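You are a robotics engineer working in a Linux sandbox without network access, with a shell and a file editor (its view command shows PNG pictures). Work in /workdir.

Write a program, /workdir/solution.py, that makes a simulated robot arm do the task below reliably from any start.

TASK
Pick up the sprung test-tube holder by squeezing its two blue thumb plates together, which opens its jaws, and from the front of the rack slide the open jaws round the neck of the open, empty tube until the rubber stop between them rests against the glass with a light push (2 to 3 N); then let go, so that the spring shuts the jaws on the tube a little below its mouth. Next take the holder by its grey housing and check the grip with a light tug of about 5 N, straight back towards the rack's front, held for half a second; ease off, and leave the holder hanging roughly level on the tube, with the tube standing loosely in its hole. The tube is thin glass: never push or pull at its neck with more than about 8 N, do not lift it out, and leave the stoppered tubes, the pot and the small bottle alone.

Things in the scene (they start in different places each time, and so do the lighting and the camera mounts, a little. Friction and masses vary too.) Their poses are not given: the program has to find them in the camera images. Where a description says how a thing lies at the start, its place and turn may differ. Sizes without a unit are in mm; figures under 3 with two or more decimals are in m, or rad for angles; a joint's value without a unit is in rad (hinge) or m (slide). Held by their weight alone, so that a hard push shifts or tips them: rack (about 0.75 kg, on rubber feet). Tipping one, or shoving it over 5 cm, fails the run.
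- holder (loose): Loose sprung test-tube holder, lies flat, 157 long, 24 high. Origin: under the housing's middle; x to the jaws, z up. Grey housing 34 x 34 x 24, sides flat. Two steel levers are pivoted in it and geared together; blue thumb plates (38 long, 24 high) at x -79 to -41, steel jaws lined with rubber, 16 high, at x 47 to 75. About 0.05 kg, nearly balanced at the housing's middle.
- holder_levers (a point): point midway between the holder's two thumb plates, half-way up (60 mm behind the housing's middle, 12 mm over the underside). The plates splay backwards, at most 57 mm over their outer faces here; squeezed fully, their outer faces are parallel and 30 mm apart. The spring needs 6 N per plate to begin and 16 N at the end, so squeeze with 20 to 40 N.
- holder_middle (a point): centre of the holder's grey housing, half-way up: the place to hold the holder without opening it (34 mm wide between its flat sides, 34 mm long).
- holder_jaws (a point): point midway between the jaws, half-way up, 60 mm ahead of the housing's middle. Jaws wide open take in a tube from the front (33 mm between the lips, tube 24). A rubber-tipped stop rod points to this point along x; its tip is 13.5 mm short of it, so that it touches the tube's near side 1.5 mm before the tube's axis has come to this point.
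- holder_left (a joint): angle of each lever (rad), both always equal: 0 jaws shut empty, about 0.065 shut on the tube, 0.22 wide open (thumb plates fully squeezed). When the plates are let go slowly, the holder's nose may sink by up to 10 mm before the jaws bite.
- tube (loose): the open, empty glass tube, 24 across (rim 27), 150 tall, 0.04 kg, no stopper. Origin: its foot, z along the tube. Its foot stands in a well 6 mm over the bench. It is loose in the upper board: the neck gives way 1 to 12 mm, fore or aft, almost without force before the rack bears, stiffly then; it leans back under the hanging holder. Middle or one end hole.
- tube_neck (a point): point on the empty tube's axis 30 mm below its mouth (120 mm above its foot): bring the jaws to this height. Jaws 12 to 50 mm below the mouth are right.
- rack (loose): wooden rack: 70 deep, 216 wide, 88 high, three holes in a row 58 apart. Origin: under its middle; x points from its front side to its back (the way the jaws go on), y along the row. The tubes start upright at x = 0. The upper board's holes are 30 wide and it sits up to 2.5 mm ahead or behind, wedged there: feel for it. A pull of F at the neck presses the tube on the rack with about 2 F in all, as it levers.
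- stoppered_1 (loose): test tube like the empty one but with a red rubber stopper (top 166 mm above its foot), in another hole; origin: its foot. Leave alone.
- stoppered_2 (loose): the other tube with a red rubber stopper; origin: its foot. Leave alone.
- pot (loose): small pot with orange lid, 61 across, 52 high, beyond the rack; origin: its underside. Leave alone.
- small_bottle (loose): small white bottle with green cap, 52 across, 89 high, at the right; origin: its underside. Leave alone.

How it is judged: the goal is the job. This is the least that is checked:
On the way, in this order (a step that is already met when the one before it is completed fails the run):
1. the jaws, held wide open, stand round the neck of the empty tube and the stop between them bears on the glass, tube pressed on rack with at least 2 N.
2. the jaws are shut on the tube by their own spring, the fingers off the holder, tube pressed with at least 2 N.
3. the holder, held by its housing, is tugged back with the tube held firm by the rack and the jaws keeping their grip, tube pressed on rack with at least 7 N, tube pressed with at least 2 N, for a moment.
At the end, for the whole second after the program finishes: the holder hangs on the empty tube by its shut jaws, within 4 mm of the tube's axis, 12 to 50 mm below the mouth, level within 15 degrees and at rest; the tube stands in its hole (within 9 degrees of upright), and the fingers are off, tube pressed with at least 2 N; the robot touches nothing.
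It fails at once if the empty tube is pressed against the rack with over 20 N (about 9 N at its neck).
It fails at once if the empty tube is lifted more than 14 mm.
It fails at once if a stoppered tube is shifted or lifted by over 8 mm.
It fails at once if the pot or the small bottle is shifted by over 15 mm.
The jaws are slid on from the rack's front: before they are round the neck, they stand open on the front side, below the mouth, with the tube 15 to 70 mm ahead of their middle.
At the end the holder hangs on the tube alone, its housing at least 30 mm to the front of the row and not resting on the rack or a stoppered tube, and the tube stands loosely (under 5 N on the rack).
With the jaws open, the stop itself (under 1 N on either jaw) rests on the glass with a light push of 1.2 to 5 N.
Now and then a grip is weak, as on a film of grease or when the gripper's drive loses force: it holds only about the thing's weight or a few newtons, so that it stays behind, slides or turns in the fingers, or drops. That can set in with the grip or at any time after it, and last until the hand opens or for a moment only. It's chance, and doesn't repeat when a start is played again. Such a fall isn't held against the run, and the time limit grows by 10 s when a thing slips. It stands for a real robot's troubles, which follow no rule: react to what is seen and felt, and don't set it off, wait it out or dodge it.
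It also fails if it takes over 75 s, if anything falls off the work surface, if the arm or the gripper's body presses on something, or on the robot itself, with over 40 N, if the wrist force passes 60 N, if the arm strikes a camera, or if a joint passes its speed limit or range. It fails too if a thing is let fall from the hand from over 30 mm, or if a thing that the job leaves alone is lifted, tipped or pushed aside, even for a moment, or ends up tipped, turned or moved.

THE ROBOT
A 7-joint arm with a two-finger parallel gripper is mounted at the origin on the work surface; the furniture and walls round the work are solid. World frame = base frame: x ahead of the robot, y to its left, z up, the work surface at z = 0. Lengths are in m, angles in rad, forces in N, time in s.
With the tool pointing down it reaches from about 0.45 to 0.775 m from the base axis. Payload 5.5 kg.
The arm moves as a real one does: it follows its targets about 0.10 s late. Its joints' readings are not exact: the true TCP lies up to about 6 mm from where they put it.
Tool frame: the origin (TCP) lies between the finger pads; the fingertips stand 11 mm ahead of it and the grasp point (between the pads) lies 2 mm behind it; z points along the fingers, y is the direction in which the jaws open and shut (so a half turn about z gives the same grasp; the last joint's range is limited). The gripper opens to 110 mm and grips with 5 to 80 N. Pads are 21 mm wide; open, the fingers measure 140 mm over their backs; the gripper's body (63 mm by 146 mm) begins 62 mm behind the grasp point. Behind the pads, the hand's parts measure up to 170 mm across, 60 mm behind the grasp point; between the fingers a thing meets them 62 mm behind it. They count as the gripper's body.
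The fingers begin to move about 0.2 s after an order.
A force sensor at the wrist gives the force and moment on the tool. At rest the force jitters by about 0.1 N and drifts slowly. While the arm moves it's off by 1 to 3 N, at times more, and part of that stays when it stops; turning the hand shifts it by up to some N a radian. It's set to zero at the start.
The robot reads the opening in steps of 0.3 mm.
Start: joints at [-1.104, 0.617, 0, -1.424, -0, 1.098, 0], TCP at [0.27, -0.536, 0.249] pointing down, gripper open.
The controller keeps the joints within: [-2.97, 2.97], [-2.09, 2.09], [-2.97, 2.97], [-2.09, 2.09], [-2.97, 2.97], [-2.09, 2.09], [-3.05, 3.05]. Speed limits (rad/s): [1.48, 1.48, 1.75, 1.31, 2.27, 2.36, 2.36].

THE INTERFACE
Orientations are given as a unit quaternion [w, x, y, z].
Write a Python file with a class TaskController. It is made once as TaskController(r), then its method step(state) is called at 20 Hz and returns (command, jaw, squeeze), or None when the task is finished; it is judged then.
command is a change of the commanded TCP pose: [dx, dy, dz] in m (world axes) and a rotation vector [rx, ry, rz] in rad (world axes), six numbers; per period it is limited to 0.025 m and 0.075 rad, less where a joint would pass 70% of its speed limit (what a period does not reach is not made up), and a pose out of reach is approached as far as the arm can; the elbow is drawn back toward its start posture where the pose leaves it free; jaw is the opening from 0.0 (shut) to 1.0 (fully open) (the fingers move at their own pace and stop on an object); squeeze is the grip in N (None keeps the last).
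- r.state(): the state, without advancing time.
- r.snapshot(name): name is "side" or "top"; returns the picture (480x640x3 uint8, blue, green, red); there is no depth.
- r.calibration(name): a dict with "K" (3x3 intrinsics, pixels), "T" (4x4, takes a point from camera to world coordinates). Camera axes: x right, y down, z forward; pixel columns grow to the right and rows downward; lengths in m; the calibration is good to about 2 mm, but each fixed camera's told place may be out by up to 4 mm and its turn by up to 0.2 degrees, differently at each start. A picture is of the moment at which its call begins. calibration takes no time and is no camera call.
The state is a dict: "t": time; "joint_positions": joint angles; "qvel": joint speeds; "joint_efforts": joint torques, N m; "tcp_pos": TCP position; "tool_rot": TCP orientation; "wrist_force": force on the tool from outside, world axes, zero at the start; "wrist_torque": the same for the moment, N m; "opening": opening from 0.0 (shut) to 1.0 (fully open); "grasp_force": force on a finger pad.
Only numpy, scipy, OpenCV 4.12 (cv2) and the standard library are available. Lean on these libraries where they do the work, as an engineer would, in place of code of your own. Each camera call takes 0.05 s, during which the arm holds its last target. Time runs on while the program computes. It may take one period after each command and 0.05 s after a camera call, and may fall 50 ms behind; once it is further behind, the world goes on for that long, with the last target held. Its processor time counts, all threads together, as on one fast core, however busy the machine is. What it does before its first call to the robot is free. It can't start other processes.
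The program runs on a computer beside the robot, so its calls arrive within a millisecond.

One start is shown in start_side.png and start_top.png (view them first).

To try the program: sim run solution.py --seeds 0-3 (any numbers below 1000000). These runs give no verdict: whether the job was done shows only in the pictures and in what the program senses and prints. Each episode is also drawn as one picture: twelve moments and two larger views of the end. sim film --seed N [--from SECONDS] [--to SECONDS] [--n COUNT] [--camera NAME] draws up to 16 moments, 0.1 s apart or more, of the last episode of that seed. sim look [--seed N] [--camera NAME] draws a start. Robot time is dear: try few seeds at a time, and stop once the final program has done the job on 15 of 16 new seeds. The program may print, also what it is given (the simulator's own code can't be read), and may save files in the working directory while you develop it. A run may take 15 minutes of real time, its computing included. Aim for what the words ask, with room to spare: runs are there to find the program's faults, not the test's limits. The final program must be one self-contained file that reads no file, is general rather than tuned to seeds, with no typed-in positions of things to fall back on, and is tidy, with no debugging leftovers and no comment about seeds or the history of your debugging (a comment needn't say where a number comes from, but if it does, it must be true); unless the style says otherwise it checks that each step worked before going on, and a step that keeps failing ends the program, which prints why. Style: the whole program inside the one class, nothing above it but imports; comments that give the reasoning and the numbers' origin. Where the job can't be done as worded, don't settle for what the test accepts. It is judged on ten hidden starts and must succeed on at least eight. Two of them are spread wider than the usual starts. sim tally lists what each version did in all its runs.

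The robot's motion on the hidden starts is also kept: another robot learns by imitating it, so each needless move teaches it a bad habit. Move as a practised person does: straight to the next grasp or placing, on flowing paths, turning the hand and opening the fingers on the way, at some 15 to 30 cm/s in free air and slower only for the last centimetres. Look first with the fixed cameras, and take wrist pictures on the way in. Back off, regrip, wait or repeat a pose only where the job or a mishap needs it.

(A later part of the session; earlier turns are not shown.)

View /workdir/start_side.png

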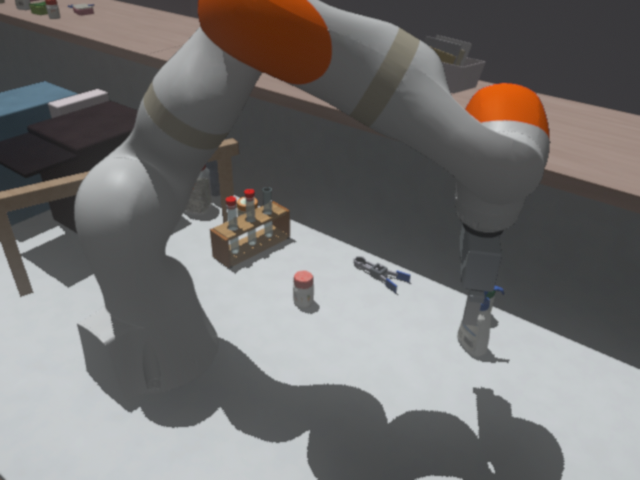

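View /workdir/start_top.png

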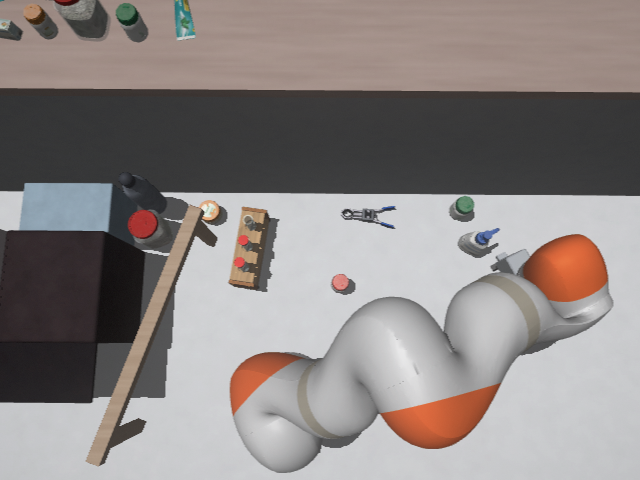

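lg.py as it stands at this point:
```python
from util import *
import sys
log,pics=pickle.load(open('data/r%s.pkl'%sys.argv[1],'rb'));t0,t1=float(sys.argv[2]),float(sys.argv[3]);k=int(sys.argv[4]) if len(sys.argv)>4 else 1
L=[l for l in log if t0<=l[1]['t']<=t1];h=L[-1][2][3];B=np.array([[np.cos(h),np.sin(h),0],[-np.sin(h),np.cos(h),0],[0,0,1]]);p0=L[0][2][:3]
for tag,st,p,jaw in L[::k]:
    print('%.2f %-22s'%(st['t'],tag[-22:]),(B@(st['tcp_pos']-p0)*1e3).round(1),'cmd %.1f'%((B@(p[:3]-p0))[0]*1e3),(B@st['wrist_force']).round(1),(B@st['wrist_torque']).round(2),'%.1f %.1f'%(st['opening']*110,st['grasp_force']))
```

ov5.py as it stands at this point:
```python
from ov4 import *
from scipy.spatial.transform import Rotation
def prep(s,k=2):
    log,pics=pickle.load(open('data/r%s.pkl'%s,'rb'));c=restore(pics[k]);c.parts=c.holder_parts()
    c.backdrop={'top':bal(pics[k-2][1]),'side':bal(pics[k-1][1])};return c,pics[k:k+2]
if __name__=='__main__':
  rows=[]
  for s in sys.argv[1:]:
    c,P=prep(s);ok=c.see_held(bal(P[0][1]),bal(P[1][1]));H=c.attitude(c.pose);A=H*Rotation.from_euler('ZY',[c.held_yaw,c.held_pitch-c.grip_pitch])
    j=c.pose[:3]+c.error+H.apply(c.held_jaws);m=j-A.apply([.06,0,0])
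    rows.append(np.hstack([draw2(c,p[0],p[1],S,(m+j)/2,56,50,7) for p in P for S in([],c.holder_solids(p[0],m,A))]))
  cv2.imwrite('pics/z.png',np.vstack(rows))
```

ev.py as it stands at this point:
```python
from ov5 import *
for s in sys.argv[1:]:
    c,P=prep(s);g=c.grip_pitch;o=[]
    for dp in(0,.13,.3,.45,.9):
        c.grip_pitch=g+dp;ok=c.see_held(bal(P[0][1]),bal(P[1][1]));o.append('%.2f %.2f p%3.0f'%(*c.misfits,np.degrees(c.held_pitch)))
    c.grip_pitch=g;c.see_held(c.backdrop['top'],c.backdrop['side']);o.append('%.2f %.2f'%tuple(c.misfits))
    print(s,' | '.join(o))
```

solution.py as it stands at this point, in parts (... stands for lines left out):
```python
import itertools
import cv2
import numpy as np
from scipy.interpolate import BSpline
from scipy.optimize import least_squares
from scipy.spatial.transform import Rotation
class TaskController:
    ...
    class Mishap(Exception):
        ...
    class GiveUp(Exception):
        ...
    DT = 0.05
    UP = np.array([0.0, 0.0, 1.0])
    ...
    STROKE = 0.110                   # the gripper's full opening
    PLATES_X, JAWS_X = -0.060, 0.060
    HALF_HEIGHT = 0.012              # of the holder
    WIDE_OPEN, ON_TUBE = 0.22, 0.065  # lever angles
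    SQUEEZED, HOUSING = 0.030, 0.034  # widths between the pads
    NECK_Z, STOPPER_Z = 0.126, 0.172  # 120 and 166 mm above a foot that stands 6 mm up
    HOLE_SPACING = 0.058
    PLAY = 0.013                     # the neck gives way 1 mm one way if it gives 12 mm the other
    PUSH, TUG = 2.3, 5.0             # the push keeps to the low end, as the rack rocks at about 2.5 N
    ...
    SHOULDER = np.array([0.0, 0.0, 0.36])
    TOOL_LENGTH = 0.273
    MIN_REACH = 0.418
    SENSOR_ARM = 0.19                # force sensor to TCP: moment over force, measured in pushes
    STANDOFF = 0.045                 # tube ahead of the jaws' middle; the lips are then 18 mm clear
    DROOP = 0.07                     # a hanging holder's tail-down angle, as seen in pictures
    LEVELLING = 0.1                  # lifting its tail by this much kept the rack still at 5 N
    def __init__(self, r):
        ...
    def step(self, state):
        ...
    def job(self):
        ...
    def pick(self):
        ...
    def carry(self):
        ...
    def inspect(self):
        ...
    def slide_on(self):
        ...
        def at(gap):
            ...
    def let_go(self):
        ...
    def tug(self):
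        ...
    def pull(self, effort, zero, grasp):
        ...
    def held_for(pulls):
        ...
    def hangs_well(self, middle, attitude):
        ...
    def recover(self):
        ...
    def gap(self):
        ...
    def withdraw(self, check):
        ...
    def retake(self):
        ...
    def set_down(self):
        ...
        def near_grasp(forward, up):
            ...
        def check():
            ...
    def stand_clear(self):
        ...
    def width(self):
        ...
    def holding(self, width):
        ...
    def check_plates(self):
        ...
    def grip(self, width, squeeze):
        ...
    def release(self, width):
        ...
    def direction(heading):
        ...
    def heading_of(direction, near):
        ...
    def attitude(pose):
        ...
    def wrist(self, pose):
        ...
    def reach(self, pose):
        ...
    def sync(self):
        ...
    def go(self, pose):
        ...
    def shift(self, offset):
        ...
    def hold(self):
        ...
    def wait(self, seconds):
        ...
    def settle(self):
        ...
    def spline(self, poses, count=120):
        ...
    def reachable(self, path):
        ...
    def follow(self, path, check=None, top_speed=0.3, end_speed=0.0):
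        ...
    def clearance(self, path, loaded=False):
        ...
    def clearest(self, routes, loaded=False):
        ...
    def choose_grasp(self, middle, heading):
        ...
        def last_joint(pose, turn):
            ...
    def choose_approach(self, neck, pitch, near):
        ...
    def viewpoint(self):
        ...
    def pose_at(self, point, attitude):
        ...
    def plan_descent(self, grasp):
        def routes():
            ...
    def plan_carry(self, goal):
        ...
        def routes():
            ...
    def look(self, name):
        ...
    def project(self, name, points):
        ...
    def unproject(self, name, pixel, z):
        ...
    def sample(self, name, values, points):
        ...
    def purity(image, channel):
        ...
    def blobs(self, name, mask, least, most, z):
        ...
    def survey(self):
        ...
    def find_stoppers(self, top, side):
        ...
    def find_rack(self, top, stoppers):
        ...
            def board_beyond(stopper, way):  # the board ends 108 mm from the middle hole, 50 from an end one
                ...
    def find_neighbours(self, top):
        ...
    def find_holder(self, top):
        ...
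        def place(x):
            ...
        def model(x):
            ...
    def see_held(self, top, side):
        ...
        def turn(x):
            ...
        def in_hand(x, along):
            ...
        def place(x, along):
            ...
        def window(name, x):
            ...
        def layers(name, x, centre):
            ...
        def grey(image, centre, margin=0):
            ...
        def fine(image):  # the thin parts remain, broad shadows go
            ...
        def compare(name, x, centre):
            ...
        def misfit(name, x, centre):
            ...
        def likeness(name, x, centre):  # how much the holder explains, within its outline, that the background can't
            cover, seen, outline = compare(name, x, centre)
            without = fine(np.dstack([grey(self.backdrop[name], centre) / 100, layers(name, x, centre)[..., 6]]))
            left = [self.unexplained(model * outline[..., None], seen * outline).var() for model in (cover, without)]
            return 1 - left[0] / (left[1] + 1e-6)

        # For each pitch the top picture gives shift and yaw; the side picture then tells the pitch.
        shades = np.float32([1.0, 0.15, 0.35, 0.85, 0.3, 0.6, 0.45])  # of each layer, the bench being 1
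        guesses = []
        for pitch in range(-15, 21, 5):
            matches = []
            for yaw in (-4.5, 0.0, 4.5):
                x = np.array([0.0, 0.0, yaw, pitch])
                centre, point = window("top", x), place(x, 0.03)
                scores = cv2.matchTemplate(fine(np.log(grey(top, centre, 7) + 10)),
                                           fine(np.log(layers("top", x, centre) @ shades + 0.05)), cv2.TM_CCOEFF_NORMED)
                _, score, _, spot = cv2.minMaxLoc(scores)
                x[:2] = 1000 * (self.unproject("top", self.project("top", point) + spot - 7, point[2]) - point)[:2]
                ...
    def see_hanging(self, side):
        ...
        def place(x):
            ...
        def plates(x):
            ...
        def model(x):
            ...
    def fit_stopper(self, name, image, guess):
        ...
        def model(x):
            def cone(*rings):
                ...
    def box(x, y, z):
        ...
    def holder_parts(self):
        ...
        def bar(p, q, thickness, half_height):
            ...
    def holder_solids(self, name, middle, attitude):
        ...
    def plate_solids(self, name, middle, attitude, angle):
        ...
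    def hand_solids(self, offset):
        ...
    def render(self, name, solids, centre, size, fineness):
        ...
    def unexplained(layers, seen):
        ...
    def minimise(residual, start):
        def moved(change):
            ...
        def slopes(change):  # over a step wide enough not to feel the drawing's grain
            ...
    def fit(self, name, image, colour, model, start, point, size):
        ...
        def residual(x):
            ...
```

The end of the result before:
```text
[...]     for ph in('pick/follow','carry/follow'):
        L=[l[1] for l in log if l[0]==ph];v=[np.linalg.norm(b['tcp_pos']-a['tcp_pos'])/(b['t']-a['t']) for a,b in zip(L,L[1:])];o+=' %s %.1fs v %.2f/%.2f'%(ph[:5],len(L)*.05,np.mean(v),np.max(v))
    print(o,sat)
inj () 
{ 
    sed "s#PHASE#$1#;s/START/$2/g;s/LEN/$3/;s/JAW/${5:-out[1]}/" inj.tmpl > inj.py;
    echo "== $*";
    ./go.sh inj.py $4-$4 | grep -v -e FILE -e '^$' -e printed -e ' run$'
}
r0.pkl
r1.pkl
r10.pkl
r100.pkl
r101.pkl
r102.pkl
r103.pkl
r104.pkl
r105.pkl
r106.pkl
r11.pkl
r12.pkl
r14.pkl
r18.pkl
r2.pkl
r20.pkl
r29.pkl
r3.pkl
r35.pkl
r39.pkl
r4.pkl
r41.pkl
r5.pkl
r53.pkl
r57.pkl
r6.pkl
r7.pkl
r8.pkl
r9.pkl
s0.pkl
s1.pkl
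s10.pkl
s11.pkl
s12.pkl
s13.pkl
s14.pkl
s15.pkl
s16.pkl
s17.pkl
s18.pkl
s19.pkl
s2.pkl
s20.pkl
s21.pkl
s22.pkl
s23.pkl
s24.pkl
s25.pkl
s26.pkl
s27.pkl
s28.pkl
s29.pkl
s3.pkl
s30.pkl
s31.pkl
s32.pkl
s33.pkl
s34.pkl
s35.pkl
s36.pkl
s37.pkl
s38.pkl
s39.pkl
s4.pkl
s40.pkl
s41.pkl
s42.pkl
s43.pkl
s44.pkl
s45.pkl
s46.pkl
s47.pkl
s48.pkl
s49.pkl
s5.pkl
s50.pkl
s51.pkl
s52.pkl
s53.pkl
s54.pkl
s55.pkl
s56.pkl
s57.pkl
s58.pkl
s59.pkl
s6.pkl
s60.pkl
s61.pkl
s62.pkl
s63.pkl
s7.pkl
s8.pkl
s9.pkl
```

```bash
cd /workdir && sed -n 264,490p solution.py
```

```bash
cd /workdir && sed -n 490,708p solution.py; cat ov4.py
```

```text
    def held_for(pulls):
        """The pull that has been kept up through the last half second and a little more."""
        return float(np.convolve(pulls[-13:], np.ones(3) / 3, "valid").min()) if len(pulls) >= 13 else 0.0

    def hangs_well(self, middle, attitude):
        """Whether the jaws are 13 to 47 mm below the mouth, the housing at the front."""
        jaws = middle + attitude.apply([self.JAWS_X, 0, 0])
        return abs(jaws[2] - self.NECK_Z) < 0.017 and attitude.apply([1, 0, 0]) @ self.inward > 0.8

    # ------------------------------------------------------------------ after a mishap

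    def recover(self):
        """Choose the way back into the job by what is left between the fingers.

        A grip that has slipped once is not trusted again: the holder is put down and taken anew.
        """
        yield from self.wait(0.3)
        loaded = self.gripping == self.SQUEEZED and self.width() > 0.015
        if self.at_rack and self.gap() < 0.012 and not (loaded and self.holding(self.SQUEEZED)):
            return self.let_go  # the jaws have shut round the tube, or the holder is gone
        if self.at_rack:
            yield from self.withdraw(self.check_plates if self.gap() < 0.012 else None)
        return self.set_down if loaded else self.stand_clear

    def gap(self):
        """How far the tube is ahead of the jaws, for a holder that is held by its plates."""
        return (self.neck - self.error - self.pose[:3]) @ self.direction(self.pose[3]) - (self.JAWS_X - self.PLATES_X)

    def withdraw(self, check):
        clear = self.pose - np.r_[max(self.STANDOFF - self.gap(), 0.01) * self.direction(self.pose[3]), 0, 0, 0]
        yield from self.follow(self.spline([self.pose, clear]), check, top_speed=0.1)
        self.at_rack = False

    def retake(self):
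        """Take a badly seated holder off the tube by its plates, to put it on again."""
        middle, attitude = self.hanging
        self.grip_pitch, self.grip_height, self.pushed = self.DROOP, 0.006, False
        grasp = self.pose_at(middle + attitude.apply([self.PLATES_X + 0.002, 0, self.grip_height]), attitude)
        over = np.r_[grasp[:2], max(grasp[2], self.pose[2]), grasp[3:]]
        yield from self.follow(self.spline([self.pose, over, grasp]), top_speed=0.15)
        yield from self.grip(self.SQUEEZED, 35.0)
        yield from self.withdraw(self.check_plates)
        yield from self.follow(self.spline([self.pose, self.viewpoint()]), self.check_plates)
        return self.inspect

    def set_down(self):
        """Lay the holder back where it lay, a place known to be free."""
        def near_grasp(forward, up):
            return self.grasp + np.r_[forward * self.direction(self.grasp[3]) + up * self.UP, 0, 0, 0]

        def check():
            if self.width() < 0.015:
                raise self.Mishap("the holder has dropped")

        # Coming down backwards drags a dangling nose out flat instead of jamming it on the bench.
        landing = [near_grasp(0.01, 0.06), near_grasp(0.0, 0.03), near_grasp(0.0, 0.001)]
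        if np.linalg.norm((self.pose - self.grasp)[:2]) > 0.03:
            landing = [np.r_[self.pose[:2], 0.17, self.pose[3:]], near_grasp(0.07, 0.16), near_grasp(0.05, 0.13)] + landing
        if self.pose[2] > self.grasp[2] + 0.01:
            try:
                yield from self.follow(self.spline([self.pose] + landing), check, top_speed=0.22)
            except self.Mishap:  # meeting the bench a little early is no harm
                if self.pose[2] > self.grasp[2] + 0.03:
                    raise
        return self.stand_clear

    def stand_clear(self):
        """Open the hand and take the arm out of the top camera's view, to find the holder again."""
        yield from self.release(0.086)
        home = self.home - [0, 0, 0, self.flip, 0, 0]
        up = np.r_[self.pose[:2], home[2], self.pose[3:]]
        yield from self.follow(self.spline([self.pose, (self.pose + up) / 2, up, home]))
        yield from self.settle()
        return self.pick

    # ------------------------------------------------------------------ the fingers

    def width(self):
        return self.state["opening"] * self.STROKE

    def holding(self, width):
        return abs(self.width() - width) < 0.003 and self.state["grasp_force"] > 0.6 * self.squeeze

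    def check_plates(self):
        if not self.holding(self.SQUEEZED):
            raise self.Mishap(f"the grip on the plates is lost (fingers {1000 * self.width():.0f} mm apart)")

    def grip(self, width, squeeze):
        self.jaw, self.squeeze, self.gripping = 0.0, squeeze, width
        for _ in range(20):
            yield self.hold()
            if self.holding(width):
                yield self.hold()
                return
        raise self.Mishap(f"no firm grip (fingers {1000 * self.width():.0f} mm apart)")

    def release(self, width):
        self.jaw, self.gripping = width / self.STROKE, None
        for _ in range(30):
            if self.width() > width - 0.012:
                return
            yield self.hold()
        raise self.Mishap("the fingers do not open")

    # ------------------------------------------------------------------ motion

    @staticmethod
    def direction(heading):
        return np.array([np.cos(heading), np.sin(heading), 0.0])

    @staticmethod
    def heading_of(direction, near):
        return np.unwrap([near, np.arctan2(direction[1], direction[0])])[1]

    @staticmethod
    def attitude(pose):
        """The hand's turn, with x the way the jaws point and z from the TCP to the wrist."""
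        return Rotation.from_euler("ZXY", np.asarray(pose)[..., [3, 5, 4]])

    def wrist(self, pose):
        return pose[..., :3] + self.attitude(pose).apply(self.TOOL_LENGTH * self.UP)

    def reach(self, pose):
        return np.linalg.norm(self.wrist(pose) - self.SHOULDER, axis=-1)

    def sync(self):
        self.sent_pos = self.state["tcp_pos"].copy()
        self.sent_rot = Rotation.from_quat(self.state["tool_rot"], scalar_first=True)

    def go(self, pose):
        """The command that moves the arm's target to this pose."""
        rot = self.attitude(pose) * Rotation.from_euler("ZX", [self.flip, np.pi])
        command = np.r_[pose[:3] - self.sent_pos, (rot * self.sent_rot.inv()).as_rotvec()]
        self.pose, self.sent_pos, self.sent_rot = pose.copy(), pose[:3].copy(), rot
        return command

    def shift(self, offset):
        return self.go(self.pose + np.r_[offset, 0, 0, 0])

    def hold(self):
        return self.go(self.pose)

    def wait(self, seconds):
        for _ in range(round(seconds / self.DT)):
            yield self.hold()

    def settle(self):
        """Let the arm arrive. If it stops short, a command was clipped: send the rest."""
        before = np.inf
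        for _ in range(20):
            yield self.hold()
            turn = Rotation.from_quat(self.state["tool_rot"], scalar_first=True) * self.sent_rot.inv()
            off = np.linalg.norm(self.state["tcp_pos"] - self.sent_pos) + 0.12 * turn.magnitude()
            if off < 0.0006:
                return
            if abs(before - off) < 0.00005:
                self.sync()
                off = np.inf
            before = off

    def spline(self, poses, count=120):
        """A smooth path from the first pose to the last that cuts the corners at the others."""
        degree = min(3, len(poses) - 1)
        knots = np.r_[np.zeros(degree), np.linspace(0, 1, len(poses) - degree + 1), np.ones(degree)]
        return self.reachable(BSpline(knots, np.array(poses), degree)(np.linspace(0, 1, count)))

    def reachable(self, path):
        """The path, moved outwards where it would fold the elbow to its limit."""
        outward = self.wrist(path) * [1, 1, 0]
        outward /= np.linalg.norm(outward, axis=1, keepdims=True)
        path[:, :3] += outward * np.maximum(self.MIN_REACH - 0.002 - self.reach(path), 0)[:, None]
        return path

    def follow(self, path, check=None, top_speed=0.3, end_speed=0.0):
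        """Run along a path, slowing for bends and for its end."""
        # A radian of turn counts as 0.25 m and one of tilt, which swings the whole arm, as 0.5 m.
        # That keeps the joints under the speed at which commands are clipped.
        steps = np.diff(path, axis=0) * [1, 1, 1, 0.25, 0.5, 0.5]
        ds = np.linalg.norm(steps, axis=1) + 1e-9
        bend = np.linalg.norm(np.diff(steps / ds[:, None], axis=0), axis=1) / ds[1:]
        speed = np.r_[0, np.minimum(top_speed, np.sqrt(1.2 / (bend + 1e-6))), end_speed]
        for i in range(len(ds)):
            speed[i + 1] = min(speed[i + 1], np.sqrt(speed[i] ** 2 + 2 * 0.8 * ds[i]))
        for i in reversed(range(len(ds))):
            speed[i] = min(speed[i], np.sqrt(speed[i + 1] ** 2 + 2 * 0.5 * ds[i]))
        times = np.r_[0, np.cumsum(2 * ds / (speed[:-1] + speed[1:]))]
        usual = self.state["wrist_force"]
        for t in np.linspace(0, times[-1], int(times[-1] / self.DT) + 2)[1:]:
            if check:
                check()
            # Motion alone shifts the force reading by up to about 7 N.
            if np.linalg.norm(self.state["wrist_force"] - usual) > 15:
                yield self.shift(np.clip(self.state["tcp_pos"] - self.pose[:3], -0.014, 0.014))
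                raise self.Mishap("the hand met something")
            yield self.go(np.array([np.interp(t, times, column) for column in path.T]))

    # ------------------------------------------------------------------ planning

    def clearance(self, path, loaded=False):
        """The least distance of the hand, and of the holder in it, from the things on the bench."""
        path = np.atleast_2d(path)
        # Balls (x, y, z, radius) outline the gripper's body, the fingers, the wrist and the holder.
        rim = [(x, y) for x in (-0.032, 0.032) for y in np.linspace(-0.075, 0.075, 9)]
        rim += [(x, y) for x in (-0.011, 0.011) for y in (-0.075, 0.075)]
        balls = [(x, y, z, 0.0) for x, y in rim for z in (0.062, 0.10, 0.135)]
        finger = 0.023 if loaded else 0.051
        balls += [(0, y, z, 0.012) for y in (-finger, finger) for z in (0.0, 0.02, 0.04)]
        balls += [(0, 0, 0.17, 0.045), (0, 0, 0.22, 0.06), (0, 0, self.TOOL_LENGTH, 0.08)]
        if loaded:
            holder = [(x, y, -self.grip_height) for x in np.linspace(0, 0.125, 7) for y in (-0.012, 0.012)]
            balls += [(*point, 0.013) for point in Rotation.from_euler("Y", -self.grip_pitch).apply(holder)]
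        balls = np.array(balls)
        points = path[:, None, :3] + balls[:, :3] @ self.attitude(path).as_matrix().transpose(0, 2, 1)
        least = np.inf
        for centre, half_sides, radius, height in self.obstacles:
            local = (points - centre) @ np.c_[self.inward, self.row]
            beside = np.linalg.norm(np.maximum(np.abs(local) - half_sides, 0), axis=-1) - radius
            above = points[..., 2] - height
            distance = np.where((beside > 0) & (above > 0), np.hypot(beside, above), np.maximum(beside, above))
            least = min(least, (distance - balls[:, 3]).min())
        return least

    def clearest(self, routes, loaded=False):
        """The first route with 25 mm of room (or as much as its ends have), else the roomiest."""
        tried = []
        for route in routes:
            path = self.spline(route, 40)
```

```text
            path = self.spline(route, 40)
            tried.append((self.clearance(path, loaded), route))
            if tried[-1][0] >= min(0.025, self.clearance(path[[0, -1]], loaded) - 0.002):
                return self.spline(route)
        return self.spline(max(tried, key=lambda pair: pair[0])[1])

    def choose_grasp(self, middle, heading):
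        """The grasp on the plates: upright, unless a neighbour or the arm's reach asks for a tilt."""
        # The swinging levers move the holder 3 mm forward in the pads as they are squeezed.
        spot = middle + (self.PLATES_X + 0.003) * self.direction(heading)
        options = []
        for pitch, roll in itertools.product(np.radians([0, 8, -8, 16, -16, 24, -24]), np.radians([0, 4, -4, 8, -8])):
            # The fingertips' lowest corner stays 7 mm up, more than the arm's error.
            height = 0.007 + 0.011 * np.cos(pitch) + 0.0105 * abs(np.sin(pitch)) + 0.04 * abs(np.sin(roll))
            pose = np.r_[spot[:2], height, heading, pitch, roll]
            # Pitch is free to choose, whereas roll twists the holder against the bench.
            cost = (abs(pitch) + 6 * abs(roll) + 50 * max(0.02 - self.clearance(pose), 0)
                    + 200 * max(self.MIN_REACH - self.reach(pose), 0))
            options.append((cost, pose))
            if cost == 0:
                break
        grasp = min(options, key=lambda option: option[0])[1]
        if self.clearance(grasp) < -0.01:
            raise self.GiveUp("the holder lies too close to something to be picked up")
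        self.standoff = self.choose_approach(self.neck, grasp[4], grasp[3])

        # Of the half and whole turns that keep the last joint in range, take the least turning.
        def last_joint(pose, turn):
            wrist = self.wrist(pose)
            return np.arctan2(wrist[1], wrist[0]) + np.pi - turn

        now, turns = self.pose[3] + self.flip, []
        for halves, wholes in itertools.product(range(-3, 4), range(-2, 3)):
            at_grasp, at_rack = grasp[3] + halves * np.pi, self.standoff[3] + (halves + 2 * wholes) * np.pi
            if max(abs(last_joint(grasp, at_grasp)), abs(last_joint(self.standoff, at_rack))) < 2.75:
                turns.append((abs(at_grasp - now) + 1.5 * abs(at_rack - at_grasp), halves, wholes))
        _, halves, wholes = min(turns)
        self.flip = halves * np.pi
        self.pose[3] = now - self.flip
        self.standoff[3] += 2 * np.pi * wholes
        return grasp

    def choose_approach(self, neck, pitch, near):
        """The pose in front of the tube: square to the rack, or as little off it as the reach allows."""
        square = self.heading_of(self.inward, near)
        # Distances behind the tube, and pitches, from the standoff to the grasp on the housing.
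        stations = ((0.12 + self.STANDOFF, pitch), (0.135, pitch), (0.105, pitch), (0.065, 0.0))
        for swing in np.radians(np.arange(0, 26)):
            heading, roll = square + self.outward * swing, self.outward * min(swing / 3, np.radians(4))
            poses = np.array([np.r_[neck - back * self.direction(heading), heading, tilt, roll]
                              for back, tilt in stations])
            if self.reach(poses).min() > self.MIN_REACH + 0.001:
                break
        return poses[0]

    def viewpoint(self):
        """Where the carry ends: nose up, which draws the wrist out of the top camera's line to the jaws."""
        pose = self.standoff - np.r_[0.02 * self.direction(self.standoff[3]) + 0.02 * self.UP, 0, 0, 0]
        pose[4] = -np.radians(28)
        # A clockwise turn swings the elbow over the jaws; leaning the wrist inwards draws it back.
        for lean in np.linspace(np.clip((self.pose[3] - pose[3]) / 2, 0.0, np.radians(15)), 0.0, 6):
            pose[5] = self.standoff[5] - self.outward * lean
            if self.reach(pose) > self.MIN_REACH:
                break
        return self.reachable(pose[None])[0]

    def pose_at(self, point, attitude):
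        """The hand pose at a point seen on the hanging holder, rolled only if the reach demands it."""
        heading = self.heading_of(attitude.apply([1, 0, 0]), self.pose[3])
        for roll in np.radians(np.arange(0, 7)) * self.outward:
            pose = np.r_[point - self.error, heading, 0.0, roll]
            if self.reach(pose) > self.MIN_REACH:
                break
        return pose

    def plan_descent(self, grasp):
        def routes():
            for height in (0.12, 0.17, 0.22, 0.28):
                over = np.r_[grasp[:2], height, grasp[3:]]
                between = (self.pose + over) / 2
                between[2] = max(height, self.pose[2] - 0.02)
                yield [self.pose, between, over, (over + grasp) / 2, grasp]
        return self.clearest(routes())

    def plan_carry(self, goal):
        """Lift, turn and travel in one sweep; routes differ in height, berth and when they turn."""
        start, ahead = self.pose, self.direction(goal[3])
        turn = (goal - start) * [0, 0, 0, 1, 0, 1]
        # A dropped holder may have its nose in the rack, and is then drawn out before it is lifted.
        nose = (start[:3] + 0.14 * self.direction(start[3]) - self.obstacles[0][0]) @ np.c_[self.inward, self.row]
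        drawn = start - np.r_[0.05 * self.direction(start[3]) - 0.01 * self.UP, 0, 0, 0]
        lead_in = [start, drawn] if np.all(np.abs(nose) < (0.04, 0.11)) else [start]
        start = lead_in[-1]

        def routes():
            for height, berth, (early, late), lead in itertools.product(
                    (0.13, 0.22), (0.0, 0.04, 0.08), ((0.15, 0.6), (0.0, 0.3), (0.3, 0.8), (0.0, 0.0)), (0.25, 0.0)):
                lined_up = goal - np.r_[(0.015 + berth / 2) * ahead - 0.01 * self.UP, 0, (goal[4] - start[4]) / 3, 0]
                up = np.r_[start[:2] + lead * (lined_up - start)[:2], height, start[3:]] + early * turn
                between = np.r_[(up + lined_up)[:2] / 2 - berth * ahead[:2], height, start[3:]] + late * turn
                yield lead_in + [start + np.r_[0.06 * self.UP, 0, 0, 0], up, between, lined_up, goal]
        return self.clearest(routes(), loaded=True)

    # ------------------------------------------------------------------ finding things

    def look(self, name):
        """A picture with the light's tint taken out; most of the scene is grey."""
        image = self.r.snapshot(name).astype(np.float32)
        sample = image[::8, ::8].reshape(-1, 3)
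        return image / np.median(sample / (sample.mean(1, keepdims=True) + 1), 0)

    def project(self, name, points):
        camera = self.cameras[name]
        rays = (np.asarray(points) - camera["T"][:3, 3]) @ camera["T"][:3, :3] @ camera["K"].T
        return rays[..., :2] / rays[..., 2:]

    def unproject(self, name, pixel, z):
        camera = self.cameras[name]
        eye = camera["T"][:3, 3]
        ray = camera["T"][:3, :3] @ np.linalg.solve(camera["K"], [pixel[0], pixel[1], 1.0])
        return eye + ray * (z - eye[2]) / ray[2]

    def sample(self, name, values, points):
        u, v = np.round(self.project(name, points)).astype(int).reshape(-1, 2).T
        return values[v.clip(0, values.shape[0] - 1), u.clip(0, values.shape[1] - 1)]

    @staticmethod
    def purity(image, channel):
        """How far one colour stands out over the other two, in light and in shadow alike."""
        others = np.maximum(image[..., channel - 1], image[..., channel - 2])
        return (image[..., channel] - others) / (image[..., channel] + 20)

    def blobs(self, name, mask, least, most, z):
        """The places, at height z, of the patches that have least to most pixels."""
        _, _, stats, centres = cv2.connectedComponentsWithStats(mask.astype(np.uint8))
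        return [self.unproject(name, centre, z) for centre, area in zip(centres[1:], stats[1:, cv2.CC_STAT_AREA])
                if least <= area <= most]

    def survey(self):
        self.cameras = {name: {key: np.array(self.r.calibration(name)[key]) for key in "KT"} for name in ("top", "side")}
        self.backdrop = {name: self.look(name) for name in self.cameras}
        self.find_rack(self.backdrop["top"], self.find_stoppers(self.backdrop["top"], self.backdrop["side"]))
        self.find_neighbours(self.backdrop["top"])

    def find_stoppers(self, top, side):
        """The two red stoppers. They also bring the two cameras into one frame."""
        red_top, red_side = self.purity(top, 2), self.purity(side, 2)
        red_near = cv2.dilate(red_side, np.ones((9, 9)))
        for level in (0.45, 0.36, 0.55):
            pairs = [(self.sample("side", red_near, [a, b]).min(), a, b)
                     for a, b in itertools.combinations(self.blobs("top", red_top > level, 45, 140, self.STOPPER_Z), 2)
                     if min(abs(np.linalg.norm(a - b) - n * self.HOLE_SPACING) for n in (1, 2)) < 0.005]
            if pairs and max(pair[0] for pair in pairs) > 0.3:
                break
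        else:
            raise self.GiveUp("the two red stoppers are not seen")
        from_top = np.array([self.fit_stopper("top", top, p) for p in max(pairs, key=lambda pair: pair[0])[1:]])
        reds, from_side = self.blobs("side", red_side > level, 25, 200, 0.165), []
        for stopper in from_top:
            near = [p for p in reds if np.linalg.norm((p - stopper)[:2]) < 0.025]
            guess = min(near, key=lambda p: np.linalg.norm(p - stopper), default=stopper)
            from_side.append(self.fit_stopper("side", side, guess))

        # Across its line of sight the side camera is as good as the top one; along it, looking
        # in at 30 degrees, it has twice the error and so a fifth of the weight.
        difference = np.mean(from_side - from_top, 0)
        sight = (from_top[0] - self.cameras["side"]["T"][:3, 3]) * [1, 1, 0]
        along = sight * (difference @ sight) / (sight @ sight)
        correction = 0.5 * (difference - along) + 0.2 * along
        stoppers = from_top + correction
        self.cameras["top"]["T"][:3, 3] += correction
        self.cameras["side"]["K"][:2, 2] += np.mean(self.project("side", from_side) - self.project("side", stoppers), 0)
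        return stoppers

    def find_rack(self, top, stoppers):
        """The rack's axes and the empty tube, which is hard to see but stands in the third hole."""
        a, b = stoppers
        along = (a - b) / np.linalg.norm(a - b)
        self.inward = np.cross(self.UP, along)
        self.inward *= np.sign((a - self.home[:3]) @ self.inward)  # its front faces the waiting hand
        self.row = np.cross(self.UP, self.inward)
        if np.linalg.norm(a - b) > 1.5 * self.HOLE_SPACING:
            tube = centre = (a + b) / 2
        else:
            wood = np.clip((top[..., 2] - top[..., 0]) / (top[..., 2] + 20), 0, 0.3)

            def board_beyond(stopper, way):  # the board ends 108 mm from the middle hole, 50 from an end one
                points = [np.r_[stopper[:2], 0.088] + s * way + t * self.inward
                          for s in (0.08, 0.09, 0.10) for t in np.linspace(-0.02, 0.02, 5)]
                return self.sample("top", wood, points).mean()
            centre, way = max(((a, along), (b, -along)), key=lambda end: board_beyond(*end))
            tube = (a + b) / 2 + 1.5 * self.HOLE_SPACING * way
        self.neck = np.r_[tube[:2], self.NECK_Z]
        self.outward = -np.sign(self.neck @ self.row)  # the sign of a swing or roll away from the base
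        # Each obstacle is an upright rounded box: centre, half sides, radius, height. The rack is first.
        self.obstacles = [(centre, (0.035, 0.108), 0.0, 0.088), (tube, (0, 0), 0.0135, 0.156)]
        self.obstacles += [(stopper, (0, 0), 0.0135, self.STOPPER_Z) for stopper in stoppers]

    def find_neighbours(self, top):
        """The green-capped bottle, and a red-lidded jar and a blue pump bottle sized from pictures."""
        b, g, r = cv2.split(top)
        pink = ((r + b - 2 * g) / (r + 20) > 0.12) & (r > b + 10)
        for mask, least, z, shapes in ((self.purity(top, 1) > 0.08, 100, 0.085, [(0.026, 0.089)]),
                                       (pink, 150, 0.075, [(0.025, 0.079)]),
                                       (self.purity(top, 0) > 0.15, 100, 0.150, [(0.03, 0.17), (0.04, 0.115)])):
            for centre in self.blobs("top", mask, least, 500, z):
                if np.linalg.norm(centre[:2]) < 0.8:
                    self.obstacles += [(centre, (0, 0), radius, height) for radius, height in shapes]

    def find_holder(self, top):
        """Centre and heading of the lying holder: two blue plates, with fine metalwork to one side."""
        blue, grey = self.purity(top, 0), top.mean(2)
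        smooth = cv2.blur(grey, (5, 5))
        detail = cv2.blur(np.abs(grey - smooth), (5, 5)) / (smooth + 20)
        for level in (0.2, 0.12, 0.3):
            found = []
            for a, b in itertools.permutations(self.blobs("top", blue > level, 8, 150, 0.016), 2):
                width = np.linalg.norm(a - b)  # 57 mm over the outer faces, less a plate's thickness
                if abs(width - 0.052) < 0.007 and np.linalg.norm(a[:2]) < 0.78:
from ov import *
from scipy.spatial.transform import Rotation as Rot
def draw2(c,n,im,solids,centre,w,h,k):
    u,v=np.round(c.project(n,centre)).astype(int);u0,v0=u-w//2,v-h//2
    z=cv2.resize(cv2.convertScaleAbs(im[v0:v0+h,u0:u0+w],alpha=1.5 if n=='side' else 1),None,fx=k,fy=k,interpolation=cv2.INTER_CUBIC)
    for r,*_ in solids:
        q=(c.project(n,r)-(u0,v0)+.5)*k-.5;cv2.polylines(z,[cv2.convexHull(q.reshape(-1,2).round().astype(np.int32))],True,(0,255,0),1)
    return z
if __name__=='__main__':
  rows=[]
  for s in sys.argv[1:]:
    log,pics=pickle.load(open('data/r%s.pkl'%s,'rb'));row=[]
    for p in pics[3:7]:
        c=restore(p);A=c.attitude(c.pose);m=c.pose[:3]+A.apply([.06,0,-.006]);T=lambda B:(B@A.as_matrix().T+m,)
        S=c.plate_solids('side',m,A,.22)+[T(c.box((-.017,.017),(-.017,.017),(-.012,.012))),T(c.box((.06,.076),(-.0175,-.017),(-.008,.008))),T(c.box((.06,.076),(.017,.0175),(-.008,.008)))]
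        row.append(draw2(c,p[0],p[1],S,m,76,70,6))
    rows.append(np.hstack(row));print(c.state['joint_positions'],c.flip)
  cv2.imwrite('pics/z.png',np.vstack(rows))
```

```bash
cd /workdir && sim film --seed 103 --from 1.5 --to 4.5 --n 12 --camera side; python3 lg.py 103 1.5 4.5 2 | cut -c1-220; cat ov.py | head -30
```

```text
picture: /workdir/pics/part_1_103.png
1.50 pick/follow            [-28.7 -16.7  23.9] cmd 0.0 [ 0.2  0.3 -1.7] [-0.   -0.   -0.01] 86.1 0.0
1.60 pick/follow            [-7.9 -4.9  7.1] cmd 18.4 [ 2.5  2.  -0.4] [ 0.01 -0.   -0.  ] 86.1 0.0
1.70 pick/follow            [ 11.2   6.  -12.1] cmd 32.1 [1.1 0.  1.8] [ 0.02 -0.03 -0.  ] 86.1 0.0
1.80 pick/follow            [ 26.8  14.9 -34.2] cmd 38.3 [1.6 0.4 2.1] [ 0.06 -0.12 -0.  ] 86.1 0.0
1.90 pick/follow            [ 35.9  20.3 -57.2] cmd 40.0 [0.2 0.5 0.4] [ 0.05 -0.08 -0.01] 86.1 0.0
2.00 pick/follow            [ 39.3  22.4 -77.6] cmd 40.4 [-0.   0.1  0.3] [ 0.02 -0.03  0.  ] 86.1 0.0
2.10 pick/follow            [ 40.2  22.9 -93.8] cmd 40.4 [ 0.7 -1.8 -0.8] [-0.01  0.   -0.01] 86.1 0.0
2.20 pick/follow            [  40.3   23.1 -105.2] cmd 40.4 [ 0.  -0.8 -0.9] [-0.01  0.02  0.  ] 86.1 0.0
2.30 pick/grip              [  40.3   23.1 -111.7] cmd 40.4 [-0.3  0.2 -0.8] [-0.    0.02  0.  ] 86.1 0.0
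2.40 pick/grip              [  40.3   23.1 -114.2] cmd 40.4 [-0.2 -0.1 -0.7] [-0.01  0.01  0.  ] 86.1 0.0
2.50 pick/grip              [  40.4   23.  -114.5] cmd 40.4 [-0.1 -0.1 -0.1] [-0.01  0.01 -0.  ] 86.1 0.0
2.60 pick/grip              [  40.4   23.  -114.6] cmd 40.4 [0.  0.3 0.3] [ 0.01 -0.    0.01] 60.3 6.0
2.70 pick/grip              [  40.4   23.  -114.5] cmd 40.4 [-0.1 -0.4  0.1] [-0.03 -0.01  0.  ] 29.5 34.0
2.80 carry/follow           [  40.4   23.  -114.4] cmd 40.4 [-0.3 -0.2 -1.2] [-0.02 -0.01  0.  ] 29.5 33.9
2.90 carry/follow           [  40.3   23.1 -111.7] cmd 40.6 [-0.4 -0.9 -2.3] [ 0.03  0.   -0.  ] 29.5 33.9
3.00 carry/follow           [  40.4   23.5 -103.3] cmd 41.5 [ 0.3  0.1 -2.5] [0.02 0.02 0.  ] 29.5 33.9
3.10 carry/follow           [ 41.   25.  -87.4] cmd 43.5 [-1.7  0.  -3.1] [-0.02  0.03 -0.01] 29.5 33.9
3.20 carry/follow           [ 42.8  29.1 -67.2] cmd 46.4 [-1.3 -2.   0.3] [-0.03  0.02 -0.02] 29.5 33.9
3.30 carry/follow           [ 45.4  35.8 -49. ] cmd 49.4 [ 0.  -1.9  1.9] [ 0.    0.01 -0.  ] 29.5 33.9
3.40 carry/follow           [ 48.3  43.5 -35.8] cmd 52.3 [-0.2 -0.1  0.5] [0.03 0.02 0.  ] 29.5 33.9
3.50 carry/follow           [ 51.2  51.4 -26.6] cmd 55.1 [ 0.6 -0.7  1.3] [0.03 0.01 0.  ] 29.5 33.9
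3.60 carry/follow           [ 54.   59.  -19.9] cmd 57.7 [0.  0.4 1.5] [0.04 0.   0.  ] 29.5 33.9
3.70 carry/follow           [ 56.7  66.2 -15. ] cmd 60.2 [ 0.4  1.6 -2.1] [0.04 0.01 0.01] 29.5 33.9
3.80 carry/follow           [ 59.3  73.  -11.4] cmd 62.6 [ 0.5 -0.5 -1.2] [ 0.04  0.01 -0.  ] 29.5 33.9
3.90 carry/follow           [61.7 79.4 -8.7] cmd 64.9 [-1.3  0.5 -0.7] [0.03 0.02 0.  ] 29.5 33.9
4.00 carry/follow           [64.  85.6 -6.8] cmd 67.2 [-1.1 -0.1 -1.7] [0.04 0.02 0.  ] 29.5 33.9
4.10 carry/follow           [66.3 91.7 -5.5] cmd 69.4 [ 0.8  1.6 -0.4] [0.05 0.04 0.01] 29.5 33.9
4.20 carry/follow           [68.5 97.6 -4.7] cmd 71.5 [-0.3  0.2  0.7] [ 0.05  0.05 -0.  ] 29.5 33.9
4.30 carry/follow           [ 70.7 103.4  -4.2] cmd 73.7 [-0.5  0.7 -0.6] [0.06 0.06 0.  ] 29.5 33.9
4.40 carry/follow           [ 72.8 109.1  -4.1] cmd 75.8 [ 0.2 -0.2  0.3] [0.05 0.08 0.  ] 29.5 33.9
4.50 carry/follow           [ 74.9 114.7  -4.3] cmd 77.9 [ 1.2 -0.3 -1.6] [0.05 0.09 0.  ] 29.5 33.9
from util import *
import solution,sys
def restore(pic):
    c=solution.TaskController.__new__(solution.TaskController);c.__dict__.update(pic[3]);return c
def bal(im):
    image=im.astype(np.float32);s=image[::8,::8].reshape(-1,3);return image/np.median(s/(s.mean(1,keepdims=True)+1),0)
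def draw(c,im,solids,centre,w=80,h=56,k=6):
    u,v=np.round(c.project('side',centre)).astype(int);u0,v0=u-w//2,v-h//2
    z=cv2.resize(cv2.convertScaleAbs(im[v0:v0+h,u0:u0+w],alpha=1.5),None,fx=k,fy=k,interpolation=cv2.INTER_CUBIC)
    for r,*_ in solids:
        q=(c.project('side',r)-(u0,v0)+.5)*k-.5;cv2.polylines(z,[cv2.convexHull(q.reshape(-1,2).round().astype(np.int32))],True,(0,255,0),1)
    return z
if __name__=='__main__':
    rows=[]
    for s in sys.argv[1:]:
        log,pics=pickle.load(open('data/r%s.pkl'%s,'rb'));row=[]
        for j,p in enumerate(pics[2:6]):
            c=restore(p);a=c.direction(c.pose[3]);S=[]
            if j==0:
                S=c.plate_solids('side',c.pose[:3]-[0,0,.006]+.06*a,c.attitude(c.pose),.22)+c.hand_solids(np.zeros(3));print(c.cameras['side']['K'][:2,2],c.state['tcp_pos']-c.pose[:3])
            row.append(draw(c,p[1],S,c.pose[:3]+.03*a))
        row+=[row[0]*0]*(4-len(row));rows.append(np.hstack(row))
    cv2.imwrite('pics/z.png',np.vstack(rows))
```

View /workdir/pics/part_1_103.png

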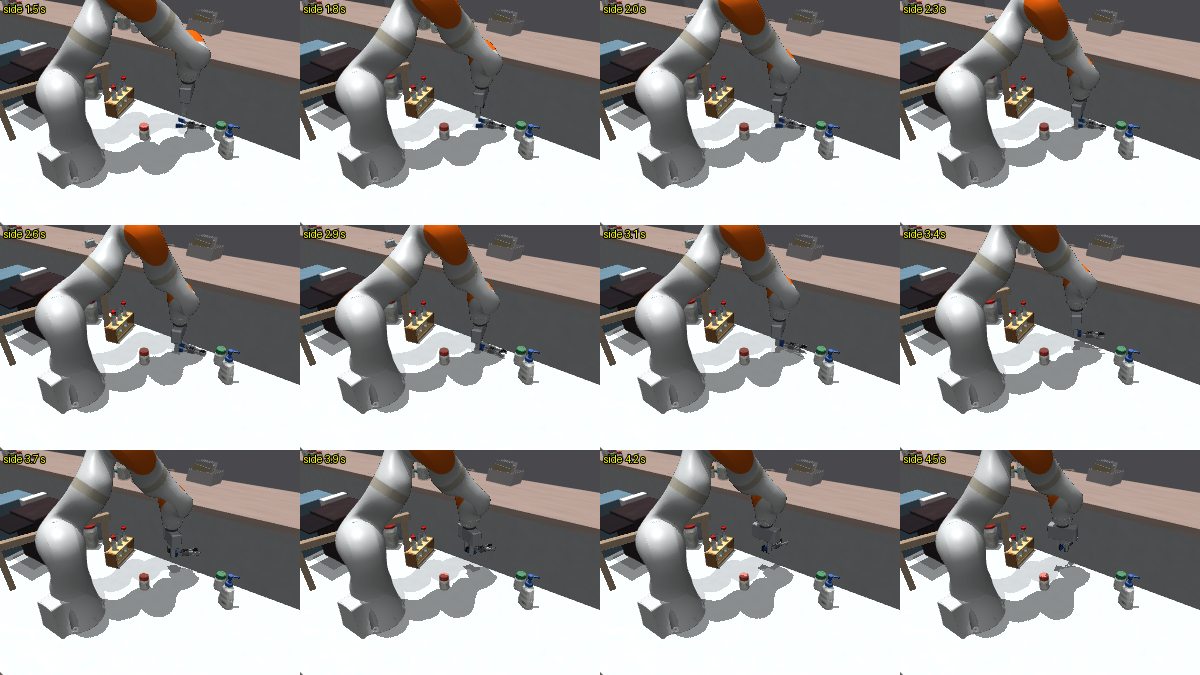

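```bash
cd /workdir && cp solution.py sol_v_prev.py && python3 - <<'F'
s=open('solution.py').read()
s=s.replace("for yaw in (-4.5, 0.0, 4.5):","for yaw in (-12.0, -6.0, 0.0, 6.0, 12.0):")
s=s.replace("grey(top, centre, 7)","grey(top, centre, 11)").replace("+ spot - 7,","+ spot - 11,")
open('solution.py','w').write(s)
F
cat > ev.py <<'F'
from ov5 import *
import time
for s in sys.argv[1:]:
  try:
    c,P=prep(s);t=time.process_time();ok=c.see_held(bal(P[0][1]),bal(P[1][1]));t=time.process_time()-t
    a=c.direction(c.pose[3]);l=np.cross([0,0,1],a)
    print(s,ok,'err xy',(c.error[:2]*1e3).round(1),'along %.1f left %.1f'%(1e3*c.error@a,1e3*c.error@l),'yaw/pitch',np.degrees([c.held_yaw,c.held_pitch]).round(1),'head %.0f -> %.0f'%tuple(np.degrees([c.grasp[3],c.pose[3]])),'gp %.0f'%np.degrees(c.grip_pitch),'%.2fs'%t)
  except Exception as e: print(s,e)
F
export OMP_NUM_THREADS=1 OPENBLAS_NUM_THREADS=1; python3 ev.py 5 6 7 8 9 10 11 18 20 29 35 39 53 57 100 101 102 103 104 105 106; python3 ov5.py 103 104
```

View /workdir/pics/z.png

```text
5 True err xy [ 3.  -0.3] along 0.1 left -3.0 yaw/pitch [-2.9  1.7] head 8 -> 83 gp 0 0.29s
6 True err xy [ 5.3 10.3] along 10.7 left -4.6 yaw/pitch [-4.  -0.4] head -120 -> -274 gp 0 0.24s
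7 True err xy [ 1.1 -2.1] along -2.1 left -1.2 yaw/pitch [1.2 1.9] head 85 -> 90 gp 0 0.30s
8 True err xy [ 4.9 -4.1] along -4.8 left -4.2 yaw/pitch [1.4 1.5] head 12 -> 99 gp 0 0.36s
9 True err xy [ 3.4 -1. ] along -1.5 left -3.2 yaw/pitch [-4.7  1.8] head 27 -> 99 gp 0 0.29s
10 True err xy [3.  7.7] along 8.1 left -1.9 yaw/pitch [-6.2 -0.6] head -31 -> 82 gp 0 0.29s
11 True err xy [-2.7 -0.2] along -0.8 left 2.6 yaw/pitch [3.4 1.1] head 128 -> 78 gp 8 0.28s
18 True err xy [2.1 9.2] along 9.3 left -1.5 yaw/pitch [10.9 -0.5] head 166 -> 86 gp 0 0.37s
20 False err xy [28.6 22.5] along 7.2 left -35.7 yaw/pitch [ 6.  -2.1] head 177 -> 117 gp 0 0.41s
29 True err xy [3.3 9.9] along 10.2 left -2.1 yaw/pitch [ 0.7 -1.6] head -85 -> 83 gp 0 0.33s
35 True err xy [2.6 3.9] along 3.1 left -3.5 yaw/pitch [5.9 0.4] head 125 -> 104 gp 24 0.37s
39 True err xy [7.2 5. ] along 5.7 left -6.6 yaw/pitch [-2.1 -0.8] head -117 -> 84 gp 24 0.37s
53 True err xy [5.9 2.5] along 1.0 left -6.3 yaw/pitch [-3.7 -0.3] head -86 -> 104 gp 0 0.27s
57 True err xy [ 6.2 10.5] along 11.0 left -5.3 yaw/pitch [ 8.  -2.5] head 159 -> 85 gp 24 0.42s
100 True err xy [ 1.  -2.4] along -2.1 left -1.5 yaw/pitch [1.  0.1] head 71 -> 76 gp 0 0.31s
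101 True err xy [ 3.7 -0.2] along -0.4 left -3.7 yaw/pitch [4.2 0.7] head 89 -> 93 gp 0 0.24s
102 True err xy [ 6.  -4.2] along -3.9 left -6.2 yaw/pitch [-3.6  0.8] head -16 -> 88 gp 0 0.29s
103 True err xy [ 7.3 29.5] along 27.4 left -13.1 yaw/pitch [-4.3 -4.2] head -73 -> 102 gp 0 0.25s
104 True err xy [0.6 1.9] along 2.0 left -0.2 yaw/pitch [-1.4  0.4] head -0 -> 78 gp 0 0.35s
105 True err xy [6.2 8.1] along 7.6 left -6.8 yaw/pitch [ 9.  -0.6] head 149 -> 94 gp 0 0.29s
106 True err xy [0.3 0.1] along 0.1 left -0.3 yaw/pitch [ 0.5 -0.4] head 58 -> 89 gp 0 0.26s
```

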